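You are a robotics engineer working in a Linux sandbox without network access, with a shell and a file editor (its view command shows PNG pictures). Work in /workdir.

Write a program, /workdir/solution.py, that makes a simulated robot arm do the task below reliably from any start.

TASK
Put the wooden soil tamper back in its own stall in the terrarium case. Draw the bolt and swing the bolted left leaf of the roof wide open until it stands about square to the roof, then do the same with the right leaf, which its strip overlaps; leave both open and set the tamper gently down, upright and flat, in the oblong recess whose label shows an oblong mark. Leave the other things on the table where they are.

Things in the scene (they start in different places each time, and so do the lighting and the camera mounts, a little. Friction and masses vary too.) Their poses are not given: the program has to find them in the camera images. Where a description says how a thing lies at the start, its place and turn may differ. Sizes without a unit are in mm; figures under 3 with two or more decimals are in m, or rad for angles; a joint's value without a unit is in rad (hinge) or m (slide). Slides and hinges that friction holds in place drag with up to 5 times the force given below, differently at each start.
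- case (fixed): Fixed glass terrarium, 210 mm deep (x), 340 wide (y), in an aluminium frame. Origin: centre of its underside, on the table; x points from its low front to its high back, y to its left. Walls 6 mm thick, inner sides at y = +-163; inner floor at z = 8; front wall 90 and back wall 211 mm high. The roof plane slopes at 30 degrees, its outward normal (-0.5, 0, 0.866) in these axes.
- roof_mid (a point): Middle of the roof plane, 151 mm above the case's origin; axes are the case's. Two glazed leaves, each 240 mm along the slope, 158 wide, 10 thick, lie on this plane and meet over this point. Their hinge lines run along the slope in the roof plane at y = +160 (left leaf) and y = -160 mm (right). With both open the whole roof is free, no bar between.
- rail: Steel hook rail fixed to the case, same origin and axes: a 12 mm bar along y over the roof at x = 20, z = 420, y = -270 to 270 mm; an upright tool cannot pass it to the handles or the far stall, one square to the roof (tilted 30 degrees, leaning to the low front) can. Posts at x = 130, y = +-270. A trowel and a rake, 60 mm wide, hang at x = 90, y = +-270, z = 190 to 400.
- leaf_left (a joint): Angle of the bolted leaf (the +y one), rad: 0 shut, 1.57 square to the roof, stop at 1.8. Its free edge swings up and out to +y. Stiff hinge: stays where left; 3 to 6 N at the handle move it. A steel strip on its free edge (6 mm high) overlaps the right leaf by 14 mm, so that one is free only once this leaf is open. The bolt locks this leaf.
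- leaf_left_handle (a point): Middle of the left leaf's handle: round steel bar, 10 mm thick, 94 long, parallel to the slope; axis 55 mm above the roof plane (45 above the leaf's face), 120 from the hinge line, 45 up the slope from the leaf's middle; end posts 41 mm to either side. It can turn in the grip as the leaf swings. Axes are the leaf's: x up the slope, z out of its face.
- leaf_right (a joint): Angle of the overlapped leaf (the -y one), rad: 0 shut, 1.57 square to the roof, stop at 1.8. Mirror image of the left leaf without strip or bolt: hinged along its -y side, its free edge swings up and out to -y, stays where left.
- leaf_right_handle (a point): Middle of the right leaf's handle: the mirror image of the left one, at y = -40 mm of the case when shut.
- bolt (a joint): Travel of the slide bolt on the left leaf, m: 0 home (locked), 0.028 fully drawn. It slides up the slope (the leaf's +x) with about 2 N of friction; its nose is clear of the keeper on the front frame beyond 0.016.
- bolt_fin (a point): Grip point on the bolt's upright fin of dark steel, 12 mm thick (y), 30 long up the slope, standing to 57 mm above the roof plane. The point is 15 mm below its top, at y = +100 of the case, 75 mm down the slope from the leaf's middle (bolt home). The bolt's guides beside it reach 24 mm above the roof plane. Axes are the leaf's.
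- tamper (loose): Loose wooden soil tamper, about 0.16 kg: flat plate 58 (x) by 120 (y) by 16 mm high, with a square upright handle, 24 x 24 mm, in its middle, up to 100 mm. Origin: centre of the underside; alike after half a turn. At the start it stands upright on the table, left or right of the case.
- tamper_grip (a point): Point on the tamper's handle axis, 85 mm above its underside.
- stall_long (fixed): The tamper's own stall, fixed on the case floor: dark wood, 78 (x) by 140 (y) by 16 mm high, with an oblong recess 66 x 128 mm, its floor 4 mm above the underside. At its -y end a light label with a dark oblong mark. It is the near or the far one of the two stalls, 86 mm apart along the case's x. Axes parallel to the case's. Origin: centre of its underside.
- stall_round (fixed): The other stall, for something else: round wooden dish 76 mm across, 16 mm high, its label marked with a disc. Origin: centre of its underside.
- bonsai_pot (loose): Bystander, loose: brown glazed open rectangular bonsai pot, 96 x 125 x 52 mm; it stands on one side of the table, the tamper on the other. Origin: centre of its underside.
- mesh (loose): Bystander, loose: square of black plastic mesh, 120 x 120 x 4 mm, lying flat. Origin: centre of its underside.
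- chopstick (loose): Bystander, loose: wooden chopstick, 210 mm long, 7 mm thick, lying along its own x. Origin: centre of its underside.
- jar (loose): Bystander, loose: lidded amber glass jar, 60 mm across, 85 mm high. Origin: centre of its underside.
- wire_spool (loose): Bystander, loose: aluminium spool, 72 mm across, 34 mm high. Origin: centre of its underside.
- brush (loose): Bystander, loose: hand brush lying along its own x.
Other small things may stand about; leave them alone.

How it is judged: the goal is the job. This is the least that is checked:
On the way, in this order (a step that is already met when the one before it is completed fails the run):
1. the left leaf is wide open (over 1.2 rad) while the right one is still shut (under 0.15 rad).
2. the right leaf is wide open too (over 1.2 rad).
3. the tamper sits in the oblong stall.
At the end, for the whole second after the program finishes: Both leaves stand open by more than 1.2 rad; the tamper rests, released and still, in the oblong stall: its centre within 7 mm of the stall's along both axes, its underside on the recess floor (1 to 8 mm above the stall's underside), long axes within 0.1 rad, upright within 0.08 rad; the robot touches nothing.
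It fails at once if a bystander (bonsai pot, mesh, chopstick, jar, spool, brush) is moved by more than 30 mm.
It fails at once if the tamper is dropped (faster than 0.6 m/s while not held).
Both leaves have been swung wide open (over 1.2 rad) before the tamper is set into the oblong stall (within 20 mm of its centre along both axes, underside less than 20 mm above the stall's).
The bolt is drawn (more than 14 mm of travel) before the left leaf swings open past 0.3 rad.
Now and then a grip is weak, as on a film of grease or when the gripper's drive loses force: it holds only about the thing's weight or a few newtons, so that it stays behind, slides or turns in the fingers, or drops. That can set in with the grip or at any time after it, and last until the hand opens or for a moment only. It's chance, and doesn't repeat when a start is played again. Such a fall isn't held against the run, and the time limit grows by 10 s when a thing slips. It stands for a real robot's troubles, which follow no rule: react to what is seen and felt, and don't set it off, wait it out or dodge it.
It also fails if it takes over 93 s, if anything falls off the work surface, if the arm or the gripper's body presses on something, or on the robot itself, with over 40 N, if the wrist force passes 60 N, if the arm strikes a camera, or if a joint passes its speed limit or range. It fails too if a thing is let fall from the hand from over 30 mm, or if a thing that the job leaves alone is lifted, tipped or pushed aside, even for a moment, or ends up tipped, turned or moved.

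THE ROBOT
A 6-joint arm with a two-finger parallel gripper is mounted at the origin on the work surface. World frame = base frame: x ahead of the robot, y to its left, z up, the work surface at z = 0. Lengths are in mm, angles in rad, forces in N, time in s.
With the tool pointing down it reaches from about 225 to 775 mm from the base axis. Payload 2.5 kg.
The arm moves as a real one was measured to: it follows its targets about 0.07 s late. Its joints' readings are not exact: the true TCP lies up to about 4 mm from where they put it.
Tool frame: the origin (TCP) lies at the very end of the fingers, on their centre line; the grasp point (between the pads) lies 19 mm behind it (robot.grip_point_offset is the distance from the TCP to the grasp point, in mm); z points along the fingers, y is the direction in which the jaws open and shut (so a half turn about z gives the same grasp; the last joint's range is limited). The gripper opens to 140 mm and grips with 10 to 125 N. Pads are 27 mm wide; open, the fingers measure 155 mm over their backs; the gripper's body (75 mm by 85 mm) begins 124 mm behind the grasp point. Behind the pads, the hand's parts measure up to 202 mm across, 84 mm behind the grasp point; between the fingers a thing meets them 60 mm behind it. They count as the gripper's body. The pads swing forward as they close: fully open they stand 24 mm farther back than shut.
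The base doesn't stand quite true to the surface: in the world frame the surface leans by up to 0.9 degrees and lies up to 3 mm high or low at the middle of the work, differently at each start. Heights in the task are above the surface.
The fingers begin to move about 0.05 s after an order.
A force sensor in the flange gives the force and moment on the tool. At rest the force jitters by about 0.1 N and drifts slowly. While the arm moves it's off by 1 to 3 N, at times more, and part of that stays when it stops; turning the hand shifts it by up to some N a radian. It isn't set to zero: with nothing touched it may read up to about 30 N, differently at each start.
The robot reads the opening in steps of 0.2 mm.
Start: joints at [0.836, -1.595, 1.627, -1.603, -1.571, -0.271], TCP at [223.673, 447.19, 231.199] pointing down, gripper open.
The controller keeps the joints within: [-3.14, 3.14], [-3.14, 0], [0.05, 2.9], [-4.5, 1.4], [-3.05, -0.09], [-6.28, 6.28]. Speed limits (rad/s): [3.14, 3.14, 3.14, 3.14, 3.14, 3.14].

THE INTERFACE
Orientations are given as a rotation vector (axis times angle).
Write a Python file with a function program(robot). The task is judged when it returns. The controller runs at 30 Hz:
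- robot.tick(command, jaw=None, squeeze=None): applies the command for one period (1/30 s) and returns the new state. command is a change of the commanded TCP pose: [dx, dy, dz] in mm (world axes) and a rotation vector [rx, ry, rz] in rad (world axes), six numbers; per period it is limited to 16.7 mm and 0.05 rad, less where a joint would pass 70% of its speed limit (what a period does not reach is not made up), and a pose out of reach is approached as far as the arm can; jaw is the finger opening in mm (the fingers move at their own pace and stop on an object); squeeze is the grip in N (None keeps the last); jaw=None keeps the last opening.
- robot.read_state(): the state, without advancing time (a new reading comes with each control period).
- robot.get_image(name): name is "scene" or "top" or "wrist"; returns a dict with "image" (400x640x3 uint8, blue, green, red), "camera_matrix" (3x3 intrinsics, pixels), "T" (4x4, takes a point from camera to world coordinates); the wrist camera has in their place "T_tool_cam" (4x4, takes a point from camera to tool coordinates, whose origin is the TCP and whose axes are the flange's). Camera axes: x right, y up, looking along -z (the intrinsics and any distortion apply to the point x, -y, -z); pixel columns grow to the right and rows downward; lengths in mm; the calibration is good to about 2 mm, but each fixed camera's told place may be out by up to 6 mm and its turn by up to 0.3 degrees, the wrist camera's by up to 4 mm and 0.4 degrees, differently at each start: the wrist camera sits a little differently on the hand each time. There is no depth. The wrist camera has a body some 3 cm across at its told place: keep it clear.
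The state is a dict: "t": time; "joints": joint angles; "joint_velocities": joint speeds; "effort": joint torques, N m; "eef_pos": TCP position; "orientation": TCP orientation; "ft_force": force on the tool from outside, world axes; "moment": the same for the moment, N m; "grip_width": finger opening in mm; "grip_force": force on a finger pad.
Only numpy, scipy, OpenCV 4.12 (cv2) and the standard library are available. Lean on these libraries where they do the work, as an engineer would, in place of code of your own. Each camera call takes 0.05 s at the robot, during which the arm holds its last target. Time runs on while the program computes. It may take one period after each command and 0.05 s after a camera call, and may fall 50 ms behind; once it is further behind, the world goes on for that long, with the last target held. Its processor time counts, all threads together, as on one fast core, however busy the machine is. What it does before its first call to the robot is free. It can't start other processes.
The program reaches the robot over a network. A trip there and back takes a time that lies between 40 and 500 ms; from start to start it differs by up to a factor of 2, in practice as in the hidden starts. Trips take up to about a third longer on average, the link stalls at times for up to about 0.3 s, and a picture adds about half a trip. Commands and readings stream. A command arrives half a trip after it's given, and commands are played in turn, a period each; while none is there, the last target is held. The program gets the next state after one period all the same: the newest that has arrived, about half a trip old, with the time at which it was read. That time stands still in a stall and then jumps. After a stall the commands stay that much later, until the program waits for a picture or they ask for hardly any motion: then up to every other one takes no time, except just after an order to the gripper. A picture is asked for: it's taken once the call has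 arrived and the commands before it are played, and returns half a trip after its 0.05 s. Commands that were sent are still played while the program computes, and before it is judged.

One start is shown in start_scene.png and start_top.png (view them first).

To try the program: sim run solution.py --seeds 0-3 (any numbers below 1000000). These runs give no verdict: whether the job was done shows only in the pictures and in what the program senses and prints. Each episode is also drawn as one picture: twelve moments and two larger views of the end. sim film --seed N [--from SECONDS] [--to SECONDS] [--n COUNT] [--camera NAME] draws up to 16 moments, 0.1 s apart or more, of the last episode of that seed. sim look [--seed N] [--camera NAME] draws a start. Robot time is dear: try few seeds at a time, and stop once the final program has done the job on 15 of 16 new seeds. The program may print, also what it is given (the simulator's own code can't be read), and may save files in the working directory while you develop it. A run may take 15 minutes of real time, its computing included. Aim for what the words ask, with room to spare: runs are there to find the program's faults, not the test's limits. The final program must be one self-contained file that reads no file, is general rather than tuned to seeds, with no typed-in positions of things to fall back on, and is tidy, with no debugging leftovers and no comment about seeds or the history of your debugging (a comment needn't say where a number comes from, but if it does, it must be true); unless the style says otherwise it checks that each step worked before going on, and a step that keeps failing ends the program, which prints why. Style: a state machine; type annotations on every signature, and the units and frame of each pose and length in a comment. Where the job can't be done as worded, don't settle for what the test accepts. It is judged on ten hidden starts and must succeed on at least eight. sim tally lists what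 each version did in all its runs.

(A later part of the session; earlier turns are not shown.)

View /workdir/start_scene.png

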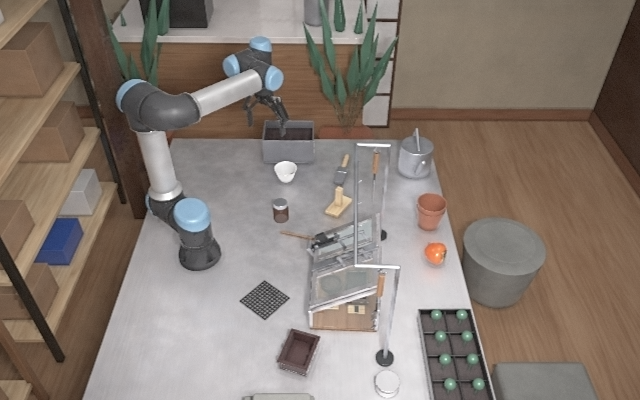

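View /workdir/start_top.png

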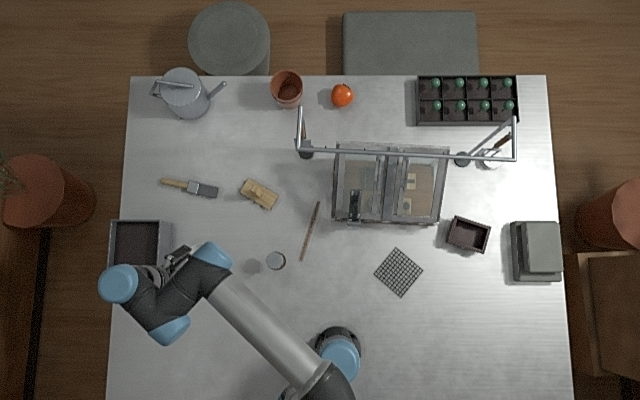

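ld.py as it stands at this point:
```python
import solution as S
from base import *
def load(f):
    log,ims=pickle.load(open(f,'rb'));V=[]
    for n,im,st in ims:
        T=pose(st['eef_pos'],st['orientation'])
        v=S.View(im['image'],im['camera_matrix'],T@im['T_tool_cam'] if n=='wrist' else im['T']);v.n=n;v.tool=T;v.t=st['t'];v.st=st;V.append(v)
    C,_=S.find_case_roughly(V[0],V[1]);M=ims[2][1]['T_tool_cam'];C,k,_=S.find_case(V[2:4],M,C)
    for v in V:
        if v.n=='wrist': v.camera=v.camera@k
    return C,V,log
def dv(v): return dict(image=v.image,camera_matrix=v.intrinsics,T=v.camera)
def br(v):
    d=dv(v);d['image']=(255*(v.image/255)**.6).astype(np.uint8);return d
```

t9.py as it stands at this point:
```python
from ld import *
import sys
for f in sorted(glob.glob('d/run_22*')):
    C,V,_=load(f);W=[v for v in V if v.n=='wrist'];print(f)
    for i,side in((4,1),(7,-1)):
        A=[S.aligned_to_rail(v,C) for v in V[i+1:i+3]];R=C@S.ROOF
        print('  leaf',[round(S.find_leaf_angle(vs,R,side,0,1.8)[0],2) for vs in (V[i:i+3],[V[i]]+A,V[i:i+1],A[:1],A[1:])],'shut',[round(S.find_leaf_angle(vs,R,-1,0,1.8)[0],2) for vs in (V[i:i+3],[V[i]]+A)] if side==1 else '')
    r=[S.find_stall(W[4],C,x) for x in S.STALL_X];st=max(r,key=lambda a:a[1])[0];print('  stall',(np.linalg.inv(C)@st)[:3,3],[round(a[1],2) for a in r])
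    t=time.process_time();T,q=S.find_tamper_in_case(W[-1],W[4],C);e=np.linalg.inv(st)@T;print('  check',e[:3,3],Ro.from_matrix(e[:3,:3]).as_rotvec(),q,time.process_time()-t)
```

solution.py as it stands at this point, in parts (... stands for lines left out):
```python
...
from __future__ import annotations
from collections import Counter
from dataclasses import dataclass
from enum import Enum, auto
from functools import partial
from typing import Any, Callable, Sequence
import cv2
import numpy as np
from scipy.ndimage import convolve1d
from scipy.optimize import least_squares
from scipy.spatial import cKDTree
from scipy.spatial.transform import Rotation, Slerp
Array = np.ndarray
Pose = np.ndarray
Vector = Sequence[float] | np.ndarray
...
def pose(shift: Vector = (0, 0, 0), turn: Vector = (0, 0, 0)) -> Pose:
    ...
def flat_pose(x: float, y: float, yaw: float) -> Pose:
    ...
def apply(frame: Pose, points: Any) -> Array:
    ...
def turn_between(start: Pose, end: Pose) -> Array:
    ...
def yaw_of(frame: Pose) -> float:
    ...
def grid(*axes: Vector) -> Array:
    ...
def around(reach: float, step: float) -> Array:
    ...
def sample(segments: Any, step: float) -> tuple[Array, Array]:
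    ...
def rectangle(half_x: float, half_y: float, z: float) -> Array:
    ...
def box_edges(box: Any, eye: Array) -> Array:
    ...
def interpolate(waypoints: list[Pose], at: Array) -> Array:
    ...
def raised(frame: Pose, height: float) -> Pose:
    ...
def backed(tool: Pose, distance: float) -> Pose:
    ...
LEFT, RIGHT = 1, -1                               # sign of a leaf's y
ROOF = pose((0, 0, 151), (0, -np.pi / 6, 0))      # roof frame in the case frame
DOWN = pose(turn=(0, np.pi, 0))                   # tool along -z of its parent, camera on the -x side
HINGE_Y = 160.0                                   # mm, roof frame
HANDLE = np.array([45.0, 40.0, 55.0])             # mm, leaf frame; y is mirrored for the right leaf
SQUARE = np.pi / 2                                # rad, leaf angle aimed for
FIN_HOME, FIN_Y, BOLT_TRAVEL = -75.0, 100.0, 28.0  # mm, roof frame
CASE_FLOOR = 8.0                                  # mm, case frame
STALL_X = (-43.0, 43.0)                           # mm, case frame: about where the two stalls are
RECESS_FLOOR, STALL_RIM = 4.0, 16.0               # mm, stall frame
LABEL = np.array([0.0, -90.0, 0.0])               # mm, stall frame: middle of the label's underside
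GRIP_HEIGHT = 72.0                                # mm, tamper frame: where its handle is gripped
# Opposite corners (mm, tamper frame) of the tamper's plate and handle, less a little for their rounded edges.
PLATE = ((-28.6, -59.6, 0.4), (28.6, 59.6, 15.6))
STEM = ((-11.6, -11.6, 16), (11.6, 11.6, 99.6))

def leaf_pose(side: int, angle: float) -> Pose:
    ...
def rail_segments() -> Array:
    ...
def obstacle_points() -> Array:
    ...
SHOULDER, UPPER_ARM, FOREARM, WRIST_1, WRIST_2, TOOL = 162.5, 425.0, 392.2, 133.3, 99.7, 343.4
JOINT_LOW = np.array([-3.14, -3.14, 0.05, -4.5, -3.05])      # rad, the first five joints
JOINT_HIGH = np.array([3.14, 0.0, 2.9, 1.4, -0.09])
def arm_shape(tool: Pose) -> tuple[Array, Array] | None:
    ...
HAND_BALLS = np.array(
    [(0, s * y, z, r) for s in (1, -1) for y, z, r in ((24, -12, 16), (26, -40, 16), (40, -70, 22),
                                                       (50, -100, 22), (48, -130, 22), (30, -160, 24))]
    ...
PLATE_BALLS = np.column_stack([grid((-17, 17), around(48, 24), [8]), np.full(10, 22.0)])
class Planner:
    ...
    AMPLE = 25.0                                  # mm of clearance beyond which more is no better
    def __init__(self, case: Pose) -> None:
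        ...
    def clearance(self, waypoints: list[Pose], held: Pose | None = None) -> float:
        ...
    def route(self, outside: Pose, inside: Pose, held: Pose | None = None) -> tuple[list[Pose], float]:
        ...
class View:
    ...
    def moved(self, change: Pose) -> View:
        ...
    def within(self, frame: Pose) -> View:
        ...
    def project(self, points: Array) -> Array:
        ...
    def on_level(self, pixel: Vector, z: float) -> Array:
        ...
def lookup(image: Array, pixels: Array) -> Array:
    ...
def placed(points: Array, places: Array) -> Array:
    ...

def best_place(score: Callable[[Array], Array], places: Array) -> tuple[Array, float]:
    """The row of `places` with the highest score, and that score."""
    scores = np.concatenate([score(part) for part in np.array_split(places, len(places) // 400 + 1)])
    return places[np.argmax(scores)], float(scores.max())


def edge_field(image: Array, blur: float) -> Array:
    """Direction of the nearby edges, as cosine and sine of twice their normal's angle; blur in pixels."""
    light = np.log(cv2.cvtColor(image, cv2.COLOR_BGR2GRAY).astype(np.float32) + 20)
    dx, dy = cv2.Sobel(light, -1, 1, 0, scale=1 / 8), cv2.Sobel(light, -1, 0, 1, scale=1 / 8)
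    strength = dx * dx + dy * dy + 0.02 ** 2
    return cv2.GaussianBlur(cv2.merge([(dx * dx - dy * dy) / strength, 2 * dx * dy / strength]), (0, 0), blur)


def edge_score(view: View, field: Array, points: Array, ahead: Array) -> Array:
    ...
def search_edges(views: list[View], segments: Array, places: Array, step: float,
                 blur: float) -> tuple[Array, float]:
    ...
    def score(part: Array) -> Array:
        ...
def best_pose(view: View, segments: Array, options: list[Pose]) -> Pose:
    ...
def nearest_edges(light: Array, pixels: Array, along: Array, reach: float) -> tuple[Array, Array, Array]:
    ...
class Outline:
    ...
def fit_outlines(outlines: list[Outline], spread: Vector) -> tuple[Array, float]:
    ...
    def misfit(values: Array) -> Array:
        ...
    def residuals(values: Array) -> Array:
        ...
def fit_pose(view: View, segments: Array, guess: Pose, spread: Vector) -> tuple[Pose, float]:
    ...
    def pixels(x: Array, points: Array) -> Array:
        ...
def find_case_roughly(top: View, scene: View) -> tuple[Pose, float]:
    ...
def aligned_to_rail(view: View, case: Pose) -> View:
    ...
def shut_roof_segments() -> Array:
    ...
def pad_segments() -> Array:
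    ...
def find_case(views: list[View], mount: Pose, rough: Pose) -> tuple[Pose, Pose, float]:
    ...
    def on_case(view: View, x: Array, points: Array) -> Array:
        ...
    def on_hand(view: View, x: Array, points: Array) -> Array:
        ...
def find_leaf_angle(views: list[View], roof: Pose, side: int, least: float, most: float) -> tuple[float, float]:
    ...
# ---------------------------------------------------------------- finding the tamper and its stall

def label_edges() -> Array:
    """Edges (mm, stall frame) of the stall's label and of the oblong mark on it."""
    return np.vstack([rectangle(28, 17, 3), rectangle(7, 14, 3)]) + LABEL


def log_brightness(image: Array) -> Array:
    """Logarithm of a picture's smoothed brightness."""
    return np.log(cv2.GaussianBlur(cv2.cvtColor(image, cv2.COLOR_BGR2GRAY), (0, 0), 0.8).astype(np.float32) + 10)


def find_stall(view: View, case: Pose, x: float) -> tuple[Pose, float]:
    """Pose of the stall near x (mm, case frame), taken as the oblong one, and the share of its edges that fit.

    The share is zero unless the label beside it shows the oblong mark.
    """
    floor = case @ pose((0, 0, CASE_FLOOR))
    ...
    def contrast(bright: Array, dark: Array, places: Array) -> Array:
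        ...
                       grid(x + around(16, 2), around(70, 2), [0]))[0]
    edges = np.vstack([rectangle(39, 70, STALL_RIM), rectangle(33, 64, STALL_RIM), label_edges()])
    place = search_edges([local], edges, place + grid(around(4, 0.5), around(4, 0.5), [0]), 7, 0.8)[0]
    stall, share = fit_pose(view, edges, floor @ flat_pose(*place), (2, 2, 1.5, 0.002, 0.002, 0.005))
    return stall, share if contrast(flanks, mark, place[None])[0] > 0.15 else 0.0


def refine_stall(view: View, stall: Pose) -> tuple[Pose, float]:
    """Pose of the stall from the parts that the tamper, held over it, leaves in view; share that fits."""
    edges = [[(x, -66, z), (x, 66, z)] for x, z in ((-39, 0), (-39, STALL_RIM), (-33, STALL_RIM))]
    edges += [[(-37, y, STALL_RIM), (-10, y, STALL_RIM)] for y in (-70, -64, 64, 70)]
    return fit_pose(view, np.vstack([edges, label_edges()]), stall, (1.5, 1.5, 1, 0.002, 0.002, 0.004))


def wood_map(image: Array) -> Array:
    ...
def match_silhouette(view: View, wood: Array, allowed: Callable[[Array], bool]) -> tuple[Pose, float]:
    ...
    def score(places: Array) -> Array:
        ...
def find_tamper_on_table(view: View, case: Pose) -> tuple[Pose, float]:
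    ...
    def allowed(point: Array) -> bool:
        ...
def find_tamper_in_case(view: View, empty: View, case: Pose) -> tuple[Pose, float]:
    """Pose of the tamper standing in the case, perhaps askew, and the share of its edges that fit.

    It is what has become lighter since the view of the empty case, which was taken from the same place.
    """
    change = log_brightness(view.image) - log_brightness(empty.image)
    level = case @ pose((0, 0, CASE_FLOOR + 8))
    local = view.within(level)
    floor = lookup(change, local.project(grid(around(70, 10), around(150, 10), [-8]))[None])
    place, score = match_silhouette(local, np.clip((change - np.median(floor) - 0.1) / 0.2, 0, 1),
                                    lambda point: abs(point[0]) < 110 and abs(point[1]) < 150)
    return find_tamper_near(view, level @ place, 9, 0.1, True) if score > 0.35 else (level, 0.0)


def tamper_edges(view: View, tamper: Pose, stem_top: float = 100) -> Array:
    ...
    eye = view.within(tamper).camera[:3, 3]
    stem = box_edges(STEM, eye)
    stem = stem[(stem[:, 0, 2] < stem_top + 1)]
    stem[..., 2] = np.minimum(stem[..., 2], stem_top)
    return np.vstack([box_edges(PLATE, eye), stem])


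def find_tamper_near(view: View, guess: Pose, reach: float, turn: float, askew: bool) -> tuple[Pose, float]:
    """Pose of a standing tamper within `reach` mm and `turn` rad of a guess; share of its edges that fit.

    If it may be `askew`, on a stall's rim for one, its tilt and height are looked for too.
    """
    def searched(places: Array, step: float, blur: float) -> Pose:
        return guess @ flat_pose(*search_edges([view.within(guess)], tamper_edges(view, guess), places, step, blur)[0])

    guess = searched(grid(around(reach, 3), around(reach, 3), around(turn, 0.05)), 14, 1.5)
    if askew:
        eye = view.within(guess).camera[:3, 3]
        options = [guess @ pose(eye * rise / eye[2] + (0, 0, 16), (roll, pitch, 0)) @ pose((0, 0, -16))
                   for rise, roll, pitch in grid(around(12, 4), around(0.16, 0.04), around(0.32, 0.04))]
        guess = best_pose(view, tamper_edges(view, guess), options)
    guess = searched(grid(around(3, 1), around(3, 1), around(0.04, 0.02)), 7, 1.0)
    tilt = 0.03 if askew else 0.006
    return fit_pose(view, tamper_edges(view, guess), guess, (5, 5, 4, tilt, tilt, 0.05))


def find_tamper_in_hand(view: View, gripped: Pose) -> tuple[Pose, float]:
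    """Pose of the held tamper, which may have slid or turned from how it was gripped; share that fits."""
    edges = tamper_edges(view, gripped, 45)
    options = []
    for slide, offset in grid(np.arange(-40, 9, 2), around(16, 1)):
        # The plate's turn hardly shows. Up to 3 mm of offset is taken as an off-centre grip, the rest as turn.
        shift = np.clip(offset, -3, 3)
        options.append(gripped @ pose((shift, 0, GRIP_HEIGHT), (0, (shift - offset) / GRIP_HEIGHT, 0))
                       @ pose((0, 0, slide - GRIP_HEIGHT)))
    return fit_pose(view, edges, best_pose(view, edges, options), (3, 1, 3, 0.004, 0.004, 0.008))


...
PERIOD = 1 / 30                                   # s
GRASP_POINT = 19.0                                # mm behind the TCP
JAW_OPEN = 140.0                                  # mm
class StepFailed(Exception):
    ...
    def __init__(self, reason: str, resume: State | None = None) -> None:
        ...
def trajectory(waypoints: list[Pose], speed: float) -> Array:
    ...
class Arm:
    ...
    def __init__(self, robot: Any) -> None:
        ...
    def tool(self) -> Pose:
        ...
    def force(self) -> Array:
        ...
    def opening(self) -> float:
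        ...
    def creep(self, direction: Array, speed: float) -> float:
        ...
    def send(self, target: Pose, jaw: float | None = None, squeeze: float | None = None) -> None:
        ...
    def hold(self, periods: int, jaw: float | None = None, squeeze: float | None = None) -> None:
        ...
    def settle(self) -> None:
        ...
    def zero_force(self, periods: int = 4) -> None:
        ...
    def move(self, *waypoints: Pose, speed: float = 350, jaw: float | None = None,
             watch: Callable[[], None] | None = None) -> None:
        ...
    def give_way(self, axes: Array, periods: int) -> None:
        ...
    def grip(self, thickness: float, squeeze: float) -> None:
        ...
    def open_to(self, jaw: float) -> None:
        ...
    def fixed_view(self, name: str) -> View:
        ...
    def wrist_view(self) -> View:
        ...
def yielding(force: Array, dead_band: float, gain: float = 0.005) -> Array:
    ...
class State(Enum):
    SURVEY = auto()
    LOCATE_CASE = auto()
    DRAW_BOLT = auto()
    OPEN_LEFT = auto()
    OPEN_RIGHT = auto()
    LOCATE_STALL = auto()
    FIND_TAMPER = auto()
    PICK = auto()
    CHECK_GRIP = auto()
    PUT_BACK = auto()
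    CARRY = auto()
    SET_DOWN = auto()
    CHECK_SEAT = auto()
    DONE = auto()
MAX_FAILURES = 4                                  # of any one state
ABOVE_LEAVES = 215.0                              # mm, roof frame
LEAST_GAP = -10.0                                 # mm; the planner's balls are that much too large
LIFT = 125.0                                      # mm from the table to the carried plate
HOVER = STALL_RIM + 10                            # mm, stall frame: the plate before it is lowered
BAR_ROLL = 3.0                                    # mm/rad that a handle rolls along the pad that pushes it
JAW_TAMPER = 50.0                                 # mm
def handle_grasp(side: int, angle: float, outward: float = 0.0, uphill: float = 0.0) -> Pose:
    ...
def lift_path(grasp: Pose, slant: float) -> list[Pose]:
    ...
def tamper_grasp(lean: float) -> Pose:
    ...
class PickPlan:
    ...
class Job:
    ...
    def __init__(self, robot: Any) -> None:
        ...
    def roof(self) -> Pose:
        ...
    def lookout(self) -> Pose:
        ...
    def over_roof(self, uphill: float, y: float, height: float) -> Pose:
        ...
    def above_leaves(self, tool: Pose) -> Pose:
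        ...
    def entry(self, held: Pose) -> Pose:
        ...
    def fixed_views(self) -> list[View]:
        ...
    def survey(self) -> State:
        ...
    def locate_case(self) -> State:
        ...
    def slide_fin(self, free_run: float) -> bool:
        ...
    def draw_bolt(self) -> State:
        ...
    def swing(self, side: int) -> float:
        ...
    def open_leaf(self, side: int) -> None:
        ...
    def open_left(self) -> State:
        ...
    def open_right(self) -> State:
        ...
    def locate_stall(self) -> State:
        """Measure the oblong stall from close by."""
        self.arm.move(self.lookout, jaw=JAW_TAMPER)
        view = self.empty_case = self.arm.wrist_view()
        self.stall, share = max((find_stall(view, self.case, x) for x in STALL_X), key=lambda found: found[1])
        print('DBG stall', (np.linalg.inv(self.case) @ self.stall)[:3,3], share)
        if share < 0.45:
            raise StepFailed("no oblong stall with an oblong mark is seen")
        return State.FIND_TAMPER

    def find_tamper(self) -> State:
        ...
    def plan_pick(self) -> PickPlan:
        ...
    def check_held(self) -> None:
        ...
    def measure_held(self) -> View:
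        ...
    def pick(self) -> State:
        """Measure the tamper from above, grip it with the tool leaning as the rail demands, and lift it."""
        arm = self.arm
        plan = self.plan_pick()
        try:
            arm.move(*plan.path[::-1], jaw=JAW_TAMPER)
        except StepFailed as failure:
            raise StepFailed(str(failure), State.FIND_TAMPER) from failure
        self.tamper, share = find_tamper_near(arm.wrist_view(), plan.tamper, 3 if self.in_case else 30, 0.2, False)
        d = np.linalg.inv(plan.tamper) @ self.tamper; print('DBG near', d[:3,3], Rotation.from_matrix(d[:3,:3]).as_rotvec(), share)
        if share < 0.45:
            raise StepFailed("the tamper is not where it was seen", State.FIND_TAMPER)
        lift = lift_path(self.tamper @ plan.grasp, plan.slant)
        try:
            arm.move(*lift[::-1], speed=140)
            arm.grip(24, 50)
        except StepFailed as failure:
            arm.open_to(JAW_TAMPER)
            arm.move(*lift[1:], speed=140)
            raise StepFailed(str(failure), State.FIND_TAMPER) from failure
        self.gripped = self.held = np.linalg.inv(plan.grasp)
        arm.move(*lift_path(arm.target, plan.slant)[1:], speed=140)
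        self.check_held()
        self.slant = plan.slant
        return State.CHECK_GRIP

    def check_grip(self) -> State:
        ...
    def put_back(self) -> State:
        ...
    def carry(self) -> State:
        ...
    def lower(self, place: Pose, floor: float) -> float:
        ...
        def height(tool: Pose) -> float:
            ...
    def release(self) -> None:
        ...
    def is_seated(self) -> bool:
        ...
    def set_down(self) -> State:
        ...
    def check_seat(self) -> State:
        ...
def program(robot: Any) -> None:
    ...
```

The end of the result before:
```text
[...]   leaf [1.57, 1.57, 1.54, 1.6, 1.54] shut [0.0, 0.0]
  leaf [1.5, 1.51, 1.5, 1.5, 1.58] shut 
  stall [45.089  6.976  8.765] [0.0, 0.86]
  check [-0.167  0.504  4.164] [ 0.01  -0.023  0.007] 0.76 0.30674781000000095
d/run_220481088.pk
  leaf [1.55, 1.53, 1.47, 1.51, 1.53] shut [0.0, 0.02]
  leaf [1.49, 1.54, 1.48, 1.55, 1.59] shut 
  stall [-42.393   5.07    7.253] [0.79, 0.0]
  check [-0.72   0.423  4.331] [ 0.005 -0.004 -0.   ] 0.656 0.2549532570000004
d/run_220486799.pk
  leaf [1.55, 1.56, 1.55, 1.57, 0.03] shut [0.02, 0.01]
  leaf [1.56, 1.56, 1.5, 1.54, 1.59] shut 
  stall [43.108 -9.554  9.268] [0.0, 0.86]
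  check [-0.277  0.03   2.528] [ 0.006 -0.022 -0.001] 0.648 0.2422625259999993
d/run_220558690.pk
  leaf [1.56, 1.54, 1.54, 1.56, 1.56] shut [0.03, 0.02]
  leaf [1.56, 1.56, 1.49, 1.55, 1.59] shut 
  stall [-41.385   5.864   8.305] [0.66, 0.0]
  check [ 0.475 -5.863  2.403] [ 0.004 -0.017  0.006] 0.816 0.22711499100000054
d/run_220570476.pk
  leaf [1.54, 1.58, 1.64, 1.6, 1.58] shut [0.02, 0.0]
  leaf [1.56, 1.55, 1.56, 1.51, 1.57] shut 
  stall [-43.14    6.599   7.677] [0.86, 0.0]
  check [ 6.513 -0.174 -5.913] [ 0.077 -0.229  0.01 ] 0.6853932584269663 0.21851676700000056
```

```bash
cd /workdir; cat > t10.py <<'E'
from ld import *
o=[]
E=np.vstack([S.rectangle(39,70,16),S.rectangle(33,64,16),S.label_edges()])
for f,x in(('220445070',43),('220558690',-43),('220570476',-43)):
    C,V,_=load('d/run_%s.pk'%f);W=[v for v in V if v.n=='wrist'];st,q=S.find_stall(W[4],C,x);print((np.linalg.inv(C)@st)[:3,3],q)
    a=draw(br(W[4]),E,st,4)[150:900,850:1800];T,q=S.find_tamper_in_case(W[-1],W[4],C)
    o.append(np.hstack([a,draw(br(W[-1]),S.tamper_edges(W[-1],T),T,4)[150:900,850:1800]]))
cv2.imwrite('m.png',np.vstack(o))
E
python3 t10.py
```

View /workdir/m.png

```text
[34.156 -4.416  7.911] 0.0
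[-41.385   5.864   8.305] 0.6558441558441559
[-43.14    6.599   7.677] 0.8636363636363636
```

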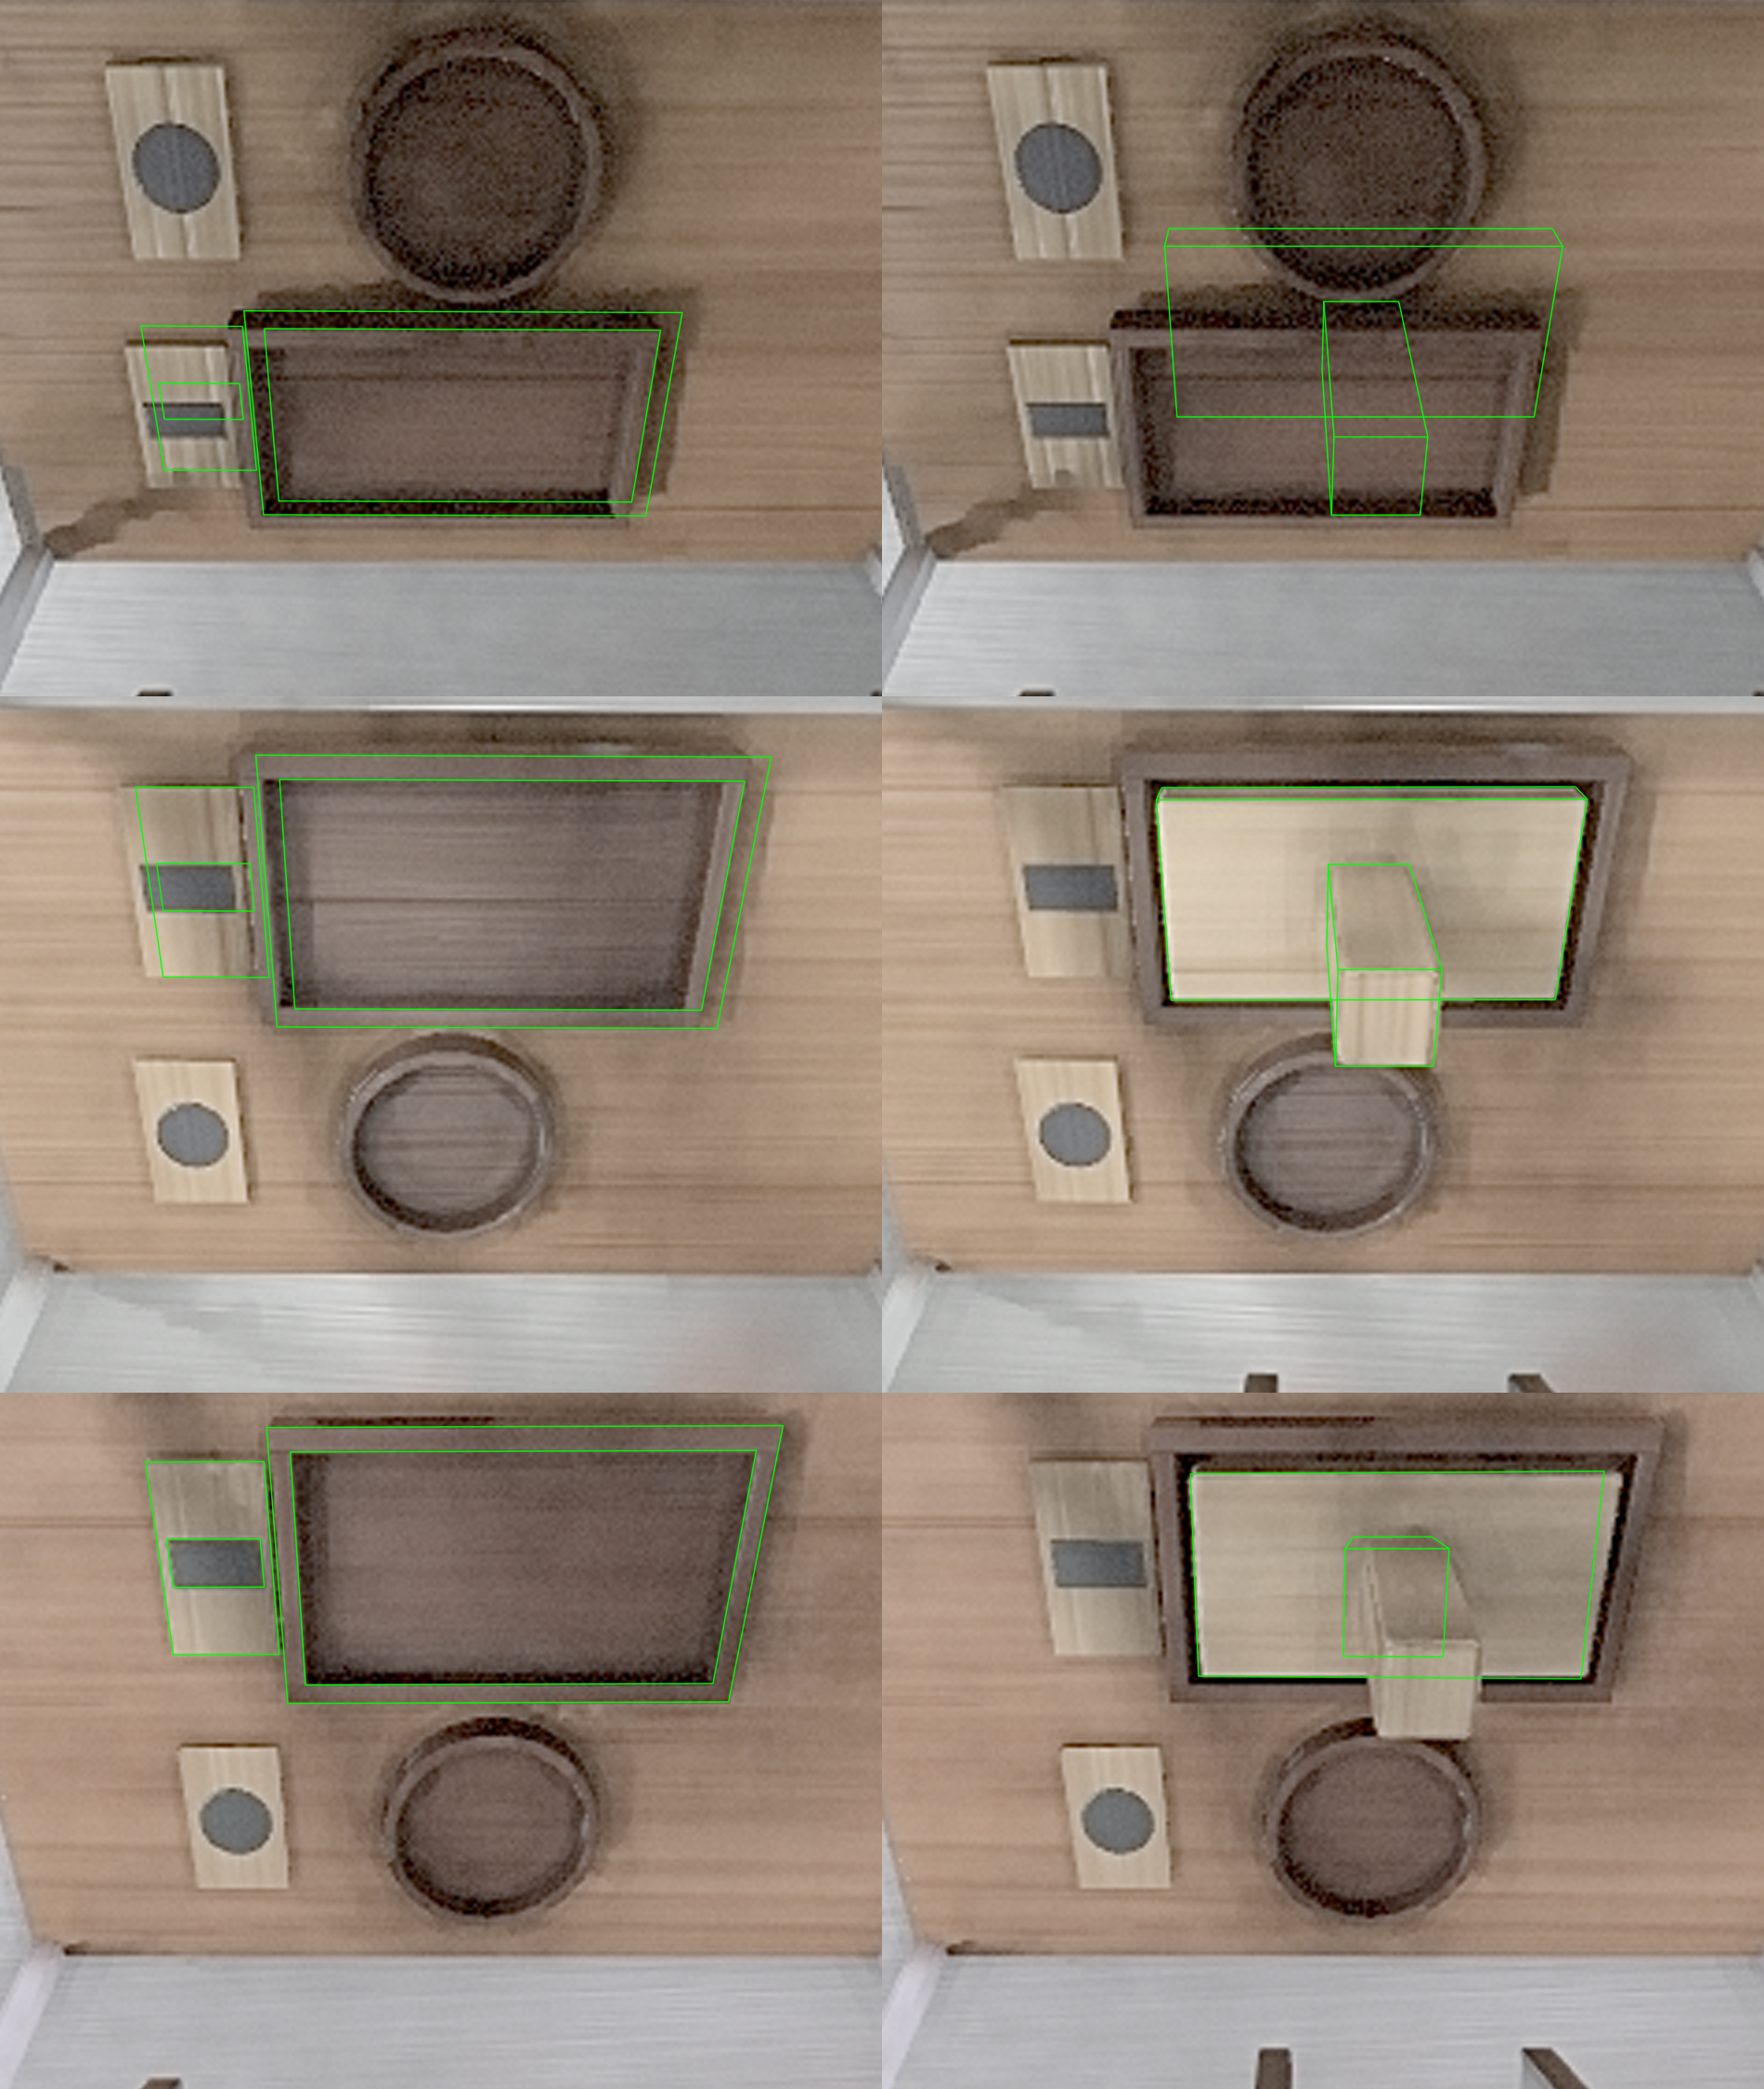

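```bash
cd /workdir; cat > e4.py <<'E'
exec(open('ed.py').read())
between("def log_brightness(","def refine_stall",'''def label_template(oblong: bool) -> Array:
    """A label with an oblong mark or a disc, on the floor, seen from above: 1 mm a pixel, rows along x."""
    x, y = np.meshgrid(around(32, 1), around(20, 1), indexing="ij")
    mark = (abs(x) < 7.5) & (abs(y) < 14.5) if oblong else np.hypot(x, y) < 13
    label = (abs(x) < 28.5) & (abs(y) < 17.5)
    return cv2.GaussianBlur(np.select([mark, label], [0, 1], 0.55).astype(np.float32), (0, 0), 1)


def find_stall(view: View, case: Pose) -> tuple[Pose, float]:
    """Pose of the stall whose label has the oblong mark, and the share of its edges that fit."""
    floor = case @ pose((0, 0, CASE_FLOOR))
    local = view.within(floor)
    xs, ys = around(95, 1), np.arange(-160, 0)
    plan = lookup(log_brightness(view.image), local.project(grid(xs, ys, [3]).reshape(len(xs), len(ys), 3)))
    oblong, disc = (cv2.matchTemplate(plan, label_template(kind), cv2.TM_CCOEFF_NORMED) for kind in (True, False))
    _, match, _, (column, row) = cv2.minMaxLoc(oblong * (oblong > disc))
    print('DBG label', match, disc[row, column], disc.max())
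    if match < 0.5:
        return floor, 0.0
    place = np.array([xs[row] + 32, ys[column] + 20, 0]) - LABEL
    edges = np.vstack([rectangle(39, 70, STALL_RIM), rectangle(33, 64, STALL_RIM), label_edges()])
    place = search_edges([local], edges, place + grid(around(2, 0.5), around(2, 0.5), [0]), 7, 0.8)[0]
    return fit_pose(view, edges, floor @ flat_pose(*place), (2, 2, 1.5, 0.002, 0.002, 0.005))


''')
rep("def edge_field(",'''def log_brightness(image: Array) -> Array:
    """Logarithm of a picture's brightness."""
    return np.log(cv2.cvtColor(image, cv2.COLOR_BGR2GRAY).astype(np.float32) + 20)


def edge_field(''')
rep("    light = np.log(cv2.cvtColor(image, cv2.COLOR_BGR2GRAY).astype(np.float32) + 20)\n","    light = log_brightness(image)\n")
rep("change = log_brightness(view.image) - log_brightness(empty.image)","change = cv2.GaussianBlur(log_brightness(view.image) - log_brightness(empty.image), (0, 0), 1)")
rep("max((find_stall(view, self.case, x) for x in STALL_X), key=lambda found: found[1])","find_stall(view, self.case)")
between("STALL_X =","RECESS_FLOOR, STALL_RIM =","")
between("    if askew:\n","    tilt = 0.03",'''    if askew:
        eye = view.within(guess).camera[:3, 3]
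        plate = rectangle(*PLATE[1])
        options = [guess @ pose(eye * rise / eye[2] + (x, y, 0))
                   for rise, x, y in grid(around(12, 3), around(4, 1), around(4, 1))]
        guess = best_pose(view, plate, options)
        options = [guess @ pose((0, 0, 16), (roll, pitch, 0)) @ pose((0, 0, -16))
                   for roll, pitch in grid(around(0.16, 0.02), around(0.32, 0.02))]
        stem = box_edges(STEM, eye)
        guess = best_pose(view, stem[stem[:, 1, 2] > 90], options)
    guess = searched(grid(around(3, 1), around(3, 1), around(0.04, 0.02)), 7, 1.0)
''')
save()
E
python3 e4.py; cat > t9.py <<'E'
from ld import *
import sys
for f in sorted(glob.glob('d/run_22*')):
    C,V,_=load(f);W=[v for v in V if v.n=='wrist'];print(f)
    st,q=S.find_stall(W[4],C);print('  stall',(np.linalg.inv(C)@st)[:3,3],q)
    t=time.process_time();T,q=S.find_tamper_in_case(W[-1],W[4],C);e=np.linalg.inv(st)@T;print('  check',e[:3,3],Ro.from_matrix(e[:3,:3]).as_rotvec(),q,time.process_time()-t)
E
python3 t9.py
```

```text
d/run_220222505.pk
DBG label 0.8926758170127869 0.67196053 0.8591187
  stall [42.448  3.017  8.734] 0.8636363636363636
  check [-3.967  0.334  5.843] [ 0.013 -0.027  0.009] 0.632 0.291067285
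d/run_220223936.pk
DBG label 0.9139842987060547 0.6705823 0.85549533
  stall [ 44.817 -10.139   8.673] 0.8896103896103896
  check [-11.555   0.658   9.846] [ 0.005  0.212 -0.004] 0.648 0.27024537400000037
d/run_220226636.pk
DBG label 0.8236144781112671 0.60535806 0.743484
  stall [ 39.633 -11.901   9.447] 0.8766233766233766
  check [-8.08  -0.058  4.773] [-0.007  0.148 -0.014] 0.5818181818181818 0.20021326699999964
d/run_220445070.pk
DBG label 0.774853527545929 0.54615307 0.80613524
  stall [ 40.183 -10.97    8.665] 0.8571428571428571
  check [-40.168  11.02    7.343] [ 0.     0.    -0.001] 0.0 0.005652759000000174
d/run_220471014.pk
DBG label 0.8763061165809631 0.6593441 0.83372104
  stall [45.089  6.976  8.765] 0.8571428571428571
  check [-0.277  0.515  4.569] [ 0.013 -0.028  0.007] 0.816 0.21462438899999992
d/run_220481088.pk
DBG label 0.5655169486999512 0.38220435 0.8453485
  stall [-42.393   5.07    7.253] 0.7857142857142857
  check [-0.711  0.428  4.312] [ 0.006 -0.004 -0.   ] 0.656 0.18865261300000036
d/run_220486799.pk
DBG label 0.8970608711242676 0.66752315 0.88598835
  stall [43.108 -9.554  9.268] 0.8636363636363636
  check [-0.527  0.036  3.15 ] [ 0.007 -0.024 -0.   ] 0.6727272727272727 0.18011248500000043
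d/run_220558690.pk
DBG label 0.649661123752594 0.49667183 0.8871708
  stall [-41.283   0.221   7.893] 0.7922077922077922
  check [ 0.163 -0.202  3.716] [ 0.005 -0.019  0.007] 0.848 0.2757087009999992
d/run_220570476.pk
DBG label 0.6459570527076721 0.51092297 0.873551
  stall [-43.14    6.599   7.677] 0.8636363636363636
  check [0.44  0.261 4.32 ] [ 0.011 -0.011  0.001] 0.696 0.24206113900000048
```

```bash
cd /workdir; cat > e5.py <<'E'
exec(open('ed.py').read())
between("def find_tamper_near(","def find_tamper_in_hand",'''def find_tamper_near(view: View, guess: Pose, reach: float, turn: float, tilt: float) -> tuple[Pose, float]:
    """Pose of a tamper within `reach` mm, `turn` rad and about `tilt` rad of a guess; share of edges that fit."""
    for places, step, blur in ((grid(around(reach, 3), around(reach, 3), around(turn, 0.05)), 14, 1.5),
                               (grid(around(3, 1), around(3, 1), around(0.04, 0.02)), 7, 1.0)):
        place = search_edges([view.within(guess)], tamper_edges(view, guess), places, step, blur)[0]
        guess = guess @ flat_pose(*place)
    return fit_pose(view, tamper_edges(view, guess), guess, (5, 5, 4, tilt, tilt, 0.05))


''')
rep('''    return find_tamper_near(view, level @ place, 9, 0.1, True) if score > 0.35 else (level, 0.0)
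''','''    if score < 0.35:
        return level, 0.0
    upright, upright_share = find_tamper_near(view, level @ place, 9, 0.1, 0.02)
    # On a stall's rim it would lean; that shows in where the handle's top is.
    stem = box_edges(STEM, view.within(upright).camera[:3, 3])
    options = [upright @ pose((0, 0, 16), (roll, pitch, 0)) @ pose((0, 0, -16))
               for roll, pitch in grid(around(0.16, 0.02), around(0.32, 0.02))]
    askew, askew_share = find_tamper_near(view, best_pose(view, stem[stem[:, 1, 2] > 90], options), 3, 0, 0.03)
    return (askew, askew_share) if askew_share > upright_share + 0.04 else (upright, upright_share)
''')
rep("3 if self.in_case else 30, 0.2, False)","3 if self.in_case else 30, 0.2,\n                                              0.03 if self.in_case else 0.006)")
rep('''    oblong, disc = (cv2.matchTemplate(plan, label_template(kind), cv2.TM_CCOEFF_NORMED) for kind in (True, False))
''','''    oblong, disc = (cv2.matchTemplate(detail(plan), detail(label_template(kind)), cv2.TM_CCOEFF_NORMED)
                    for kind in (True, False))
''')
rep("def label_template(",'''def detail(image: Array) -> Array:
    """An image less its slow changes, such as soft shadows."""
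    return image - cv2.GaussianBlur(image, (0, 0), 6)


def label_template(''')
rep("if match < 0.5:","if match < 0.35:")
save()
E
python3 e5.py; python3 t9.py
```

```text
d/run_220222505.pk
DBG label 0.813376784324646 0.444409 0.83672863
  stall [42.448  3.017  8.734] 0.8636363636363636
  check [-3.949  0.282  5.583] [ 0.011 -0.024  0.007] 0.64 0.21890918599999987
d/run_220223936.pk
DBG label 0.8760314583778381 0.5126849 0.8388144
  stall [ 44.817 -10.139   8.673] 0.8896103896103896
  check [-1.783  0.459  4.623] [ 0.004 -0.018 -0.001] 0.712 0.19422522099999995
d/run_220226636.pk
DBG label 0.8164927363395691 0.5389861 0.8357239
  stall [ 39.633 -11.901   9.447] 0.8766233766233766
  check [-4.593 -0.044  4.989] [ 0.004 -0.003 -0.023] 0.64 0.19789597800000003
d/run_220445070.pk
DBG label 0.759617269039154 0.470706 0.7670568
  stall [ 40.183 -10.97    8.665] 0.8571428571428571
  check [-40.168  11.02    7.343] [ 0.     0.    -0.001] 0.0 0.0068207229999996954
d/run_220471014.pk
DBG label 0.8224993348121643 0.49677044 0.8265386
  stall [45.089  6.976  8.765] 0.8571428571428571
  check [-0.445  0.424  4.679] [ 0.007 -0.022  0.005] 0.776 0.24680142400000005
d/run_220481088.pk
DBG label 0.7086141705513 0.40610594 0.7952983
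  stall [-42.393   5.07    7.253] 0.7857142857142857
  check [-0.743  0.38   4.445] [ 0.005 -0.003 -0.001] 0.664 0.18767955199999964
d/run_220486799.pk
DBG label 0.8693865537643433 0.49897656 0.8512888
  stall [43.108 -9.554  9.268] 0.8636363636363636
  check [-0.548  0.014  3.066] [ 0.006 -0.022  0.   ] 0.672 0.1770066030000006
d/run_220558690.pk
DBG label 0.7224289178848267 0.40714443 0.86480004
  stall [-41.283   0.221   7.893] 0.7922077922077922
  check [ 0.321 -0.176  3.076] [ 0.006 -0.018  0.007] 0.832 0.18126893199999916
d/run_220570476.pk
DBG label 0.7099470496177673 0.4789086 0.85733056
  stall [-43.14    6.599   7.677] 0.8636363636363636
  check [0.339 0.294 4.337] [ 0.013 -0.01   0.002] 0.672 0.2607872629999992
```

```bash
cd /workdir; cat > injA.py <<'E'

_st={'lost':False,'done':set()}
_send=Arm.send
def send(self,target,jaw=None,squeeze=None):
    if jaw: _st['lost']=False
    _send(self,target,28 if _st['lost'] else jaw,squeeze)
    if _st['lost']: self.state=dict(self.state,grip_width=0.)
Arm.send=send
_hg=handle_grasp
def handle_grasp(side,angle,*a):
    if a and angle>{1:.5,-1:1.15}[side] and side not in _st['done']: _st['done'].add(side);_st['lost']=True;print('INJ leaf',angle)
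    return _hg(side,angle,*a)
_cr=Arm.creep
def creep(self,d,v):
    _st['n']=_st.get('n',0)+1
    if _st['n']==10: _st['lost']=True;print('INJ bolt')
    return _cr(self,d,v)
Arm.creep=creep
E
cat > injB.py <<'E'

_n=[0];_rs=refine_stall
def refine_stall(v,s):
    s,q=_rs(v,s);_n[0]+=1
    if _n[0]==1: print('INJ rim');return s@pose((-7,0,0)),q
    if _n[0]==2: return _rs(v,J[0])
    return s,q
J=[];_sd=Job.set_down
def set_down(self):
    J.append(self.stall);return _sd(self)
Job.set_down=set_down
_cg=Job.check_grip;_k=[0]
def check_grip(self):
    r=_cg(self);_k[0]+=1
    if _k[0]==1: raise StepFailed('INJ weak',State.PUT_BACK)
    return r
Job.check_grip=check_grip
E
cat > injC.py <<'E'

_sd=Job.set_down;_k=[0]
def set_down(self):
    _k[0]+=1
    if _k[0]>1: return _sd(self)
    a=self.arm;a.move(self.stall@pose((-12,3,HOVER),(0,0,.06))@np.linalg.inv(self.held),speed=60)
    print('INJ release on rim',self.lower(self.stall,STALL_RIM));self.release();a.move(backed(a.target,20),speed=100)
    raise StepFailed('INJ',State.FIND_TAMPER)
Job.set_down=set_down
E
for x in A:37 B:22 C:14; do cat solution.py inj${x%:*}.py wrap.py > dev${x%:*}.py; sim run dev${x%:*}.py --seeds ${x#*:} | grep -v "DBG rough\|SURVEY\|LOCATE_CASE" | cut -c1-170; done
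```

```text
seed 37: ran (79.83 s, 1.33 s of it while the program computed)
  peaks (forces smoothed over 0.04 s; joint_speed as a share of its limit): {'wrist_N': 26.86, 'joint_speed': 0.52}
  printed:
    DBG fine [515.738 -13.788   0.618] [-0.012  0.001  0.077] [ 1.147  0.776 -0.723] 0.7358078602620087
      4.8 s  DRAW_BOLT
    INJ bolt
             the bolt did not come to its end stop
      9.3 s  DRAW_BOLT
     17.4 s  OPEN_LEFT
    INJ leaf 0.5098888888888891
    DBG swing 0.5098888888888891 [0.334 0.21 ]
    DBG leaf 0.49 0.31846510847282966 (0.49, 0.31846510847282966)
             the leaf stands at 0.49 rad
     25.4 s  OPEN_LEFT
    DBG swing 1.5714295593860756 [1.7   0.249]
    DBG leaf 1.5714295593860759 0.32759641574980297 (1.57, 0.32762537162721617)
     36.5 s  OPEN_RIGHT
    INJ leaf 1.1548888888888884
    DBG swing 1.1548888888888884 [ 4.18  -0.357]
    DBG leaf 1.1400000000000001 0.3707848745422715 (1.1400000000000001, 0.3707848745422715)
             the leaf stands at 1.14 rad
     46.5 s  OPEN_RIGHT
    DBG swing 1.5723205834227034 [ 1.784 -0.108]
    DBG leaf 1.5623205834227036 0.3797136429709354 (1.56, 0.38121112091218573)
     56.1 s  LOCATE_STALL
    DBG label 0.7208428382873535 0.46781665 0.7741096
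    DBG stall [ 39.915 -11.146   8.49 ] 0.8571428571428571
     57.9 s  FIND_TAMPER
    DBG tamper [ 525.39  -287.517] 0.07669145312935399 0.7751336097717285
     58.1 s  PICK
    DBG near [-1.095  2.194 -0.022] [-0.004  0.     0.07 ] 0.7818181818181819
     66.2 s  CHECK_GRIP
    DBG held [-0.43   0.108  1.184] [-0.002  0.001 -0.   ] 0.7752808988764045
     66.7 s  CARRY
    DBG route 25.0 [array([ -61., -275.,  182.]), array([-150., -290.,  410.]), array([-120.,  -70.,  410.]), array([-23.,  -0., 191.])]
    DBG held [-0.141  0.151 -0.109] [ 0.    -0.     0.005] 0.6853932584269663
     71.6 s  SET_DOWN
    DBG held [-0.847  0.069  1.046] [-0.002 -0.002  0.006] 0.7078651685393258
    DBG restall [-0.03  -0.797  1.146] 0.8198198198198198
    DBG down 2.4978051885558585
     77.8 s  CHECK_SEAT
    DBG check [-1.168  1.506  3.065] [ 0.005 -0.007  0.007] 0.696
     78.3 s  both leaves are open and the tamper stands in its stall
    LOG d/run_220922801.pk
seed 37 drawn, picture: /workdir/pics/film_16_37.png
1 run
seed 22: ran (77.61 s, 1.23 s of it while the program computed)
  peaks (forces smoothed over 0.04 s; joint_speed as a share of its limit): {'wrist_N': 20.41, 'joint_speed': 0.52}
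  printed:
    DBG fine [593.69  -29.045  -0.992] [-0.011 -0.009  0.06 ] [ 0.839  2.205 -1.747] 0.7248908296943232
      4.7 s  DRAW_BOLT
     11.7 s  OPEN_LEFT
    DBG swing 1.5723205834227032 [2.315 1.319]
    DBG leaf 1.5723205834227034 0.30930862869562603 (1.57, 0.30791902803785964)
     23.1 s  OPEN_RIGHT
    DBG swing 1.5723205834227032 [ 5.238 -0.402]
    DBG leaf 1.5123205834227034 0.3909342913650508 (1.51, 0.3911927213947124)
     34.6 s  LOCATE_STALL
    DBG label 0.7005658745765686 0.5242363 0.7270779
    DBG stall [-45.795  10.433   9.398] 0.8766233766233766
     36.3 s  FIND_TAMPER
    DBG tamper [446.358 280.05 ] 1.0266766969161845 0.9944440126419067
     36.5 s  PICK
    DBG near [-0.563 -3.588  1.236] [-0.011 -0.    -0.015] 0.68
     45.3 s  CHECK_GRIP
    DBG held [-0.288 -0.908  2.394] [ 0.001  0.001 -0.002] 0.6966292134831461
             INJ weak
     45.9 s  PUT_BACK
     50.9 s  FIND_TAMPER
    DBG tamper [445.312 279.942] 1.0266766969161845 0.9913589954376221
     55.1 s  PICK
    DBG near [-2.069 -4.298  2.894] [-0.01  -0.     0.008] 0.584
     63.7 s  CHECK_GRIP
    DBG held [ 1.15  -0.812  0.627] [ 0.002  0.    -0.001] 0.7640449438202247
     64.0 s  CARRY
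    DBG route 25.0 [array([-136.,  312.,  183.]), array([-250.,  290.,  340.]), array([-220.,   70.,  340.]), array([-27.,   1., 190.])]
    DBG held [ 2.889 -0.231 -1.317] [-0.003  0.001  0.005] 0.6741573033707865
     69.6 s  SET_DOWN
    DBG held [-8.151 -0.827  1.154] [-0.001  0.108  0.001] 0.5955056179775281
    INJ rim
    DBG restall [-7.07   1.224  0.718] 0.6846846846846847
    DBG down 5.610293534831477
     75.6 s  CHECK_SEAT
    DBG check [ 5.303 -0.315  4.585] [0.002 0.028 0.005] 0.776
     76.0 s  both leaves are open and the tamper stands in its stall
    LOG d/run_221051870.pk
seed 22 drawn, picture: /workdir/pics/film_17_22.png
1 run
seed 14: ran (70.63 s, 1.06 s of it while the program computed)
  peaks (forces smoothed over 0.04 s; joint_speed as a share of its limit): {'wrist_N': 22.3, 'joint_speed': 0.52}
  printed:
    DBG fine [610.879 -12.283   6.084] [-0.008  0.003  0.114] [ 1.239  2.58  -0.041] 0.7270742358078602
      4.6 s  DRAW_BOLT
     11.0 s  OPEN_LEFT
    DBG swing 1.5723205834227032 [ 2.943 -0.833]
    DBG leaf 1.6223205834227035 0.31096093113574363 (1.62, 0.3114268853673281)
     22.3 s  OPEN_RIGHT
    DBG swing 1.5723205834227032 [ 4.77 -1.24]
    DBG leaf 1.5423205834227034 0.38170020577768377 (1.54, 0.37979913823136474)
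     33.9 s  LOCATE_STALL
    DBG label 0.7888956665992737 0.4870212 0.8840598
    DBG stall [-41.661   0.397   8.056] 0.9090909090909091
     35.8 s  FIND_TAMPER
    DBG tamper [536.707 374.624] 1.5026822427933564 0.8879386782646179
     36.0 s  PICK
    DBG near [ 1.391  6.001 -0.978] [ 0.012  0.007 -0.032] 0.6
     44.0 s  CHECK_GRIP
    DBG held [ 1.995  0.334 -1.437] [-0.001  0.003 -0.004] 0.7865168539325843
     44.3 s  CARRY
    DBG route 25.0 [array([-27., 380., 179.]), array([-150.,  290.,  410.]), array([-120.,   70.,  410.]), array([-28.,  -0., 192.])]
    DBG held [ 0.256  0.209 -0.3  ] [-0.001 -0.002 -0.003] 0.6629213483146067
     49.5 s  SET_DOWN
    INJ release on rim 13.450617891584798
             INJ
     53.6 s  FIND_TAMPER
    DBG incase [[  0.968  -0.054   0.245 -12.617]
     [  0.056   0.998  -0.004   2.818]
     [ -0.244   0.018   0.97    9.673]
     [  0.      0.      0.      1.   ]] 0.792
     54.7 s  PICK
    DBG near [ 1.009  0.567 -0.278] [ 0.001 -0.028  0.003] 0.8
     60.1 s  CHECK_GRIP
    DBG held [ 0.561 -0.111 -0.332] [ 0.002  0.004 -0.004] 0.7415730337078652
     60.4 s  CARRY
    DBG route 25.0 [array([-33.,   3., 194.]), array([-26.,   0., 191.])]
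    DBG held [ 0.156 -0.046 -0.421] [ 0.    -0.002 -0.004] 0.7752808988764045
     62.6 s  SET_DOWN
    DBG held [-1.285 -0.125  0.683] [ 0.    -0.003 -0.007] 0.7640449438202247
    DBG restall [-0.572  0.602  0.897] 0.5945945945945946
    DBG down 2.844536181650298
     68.8 s  CHECK_SEAT
    DBG check [1.383 0.426 2.345] [ 0.016 -0.019 -0.002] 0.768
     69.2 s  both leaves are open and the tamper stands in its stall
    LOG d/run_221179328.pk
seed 14 drawn, picture: /workdir/pics/film_18_14.png
1 run
```

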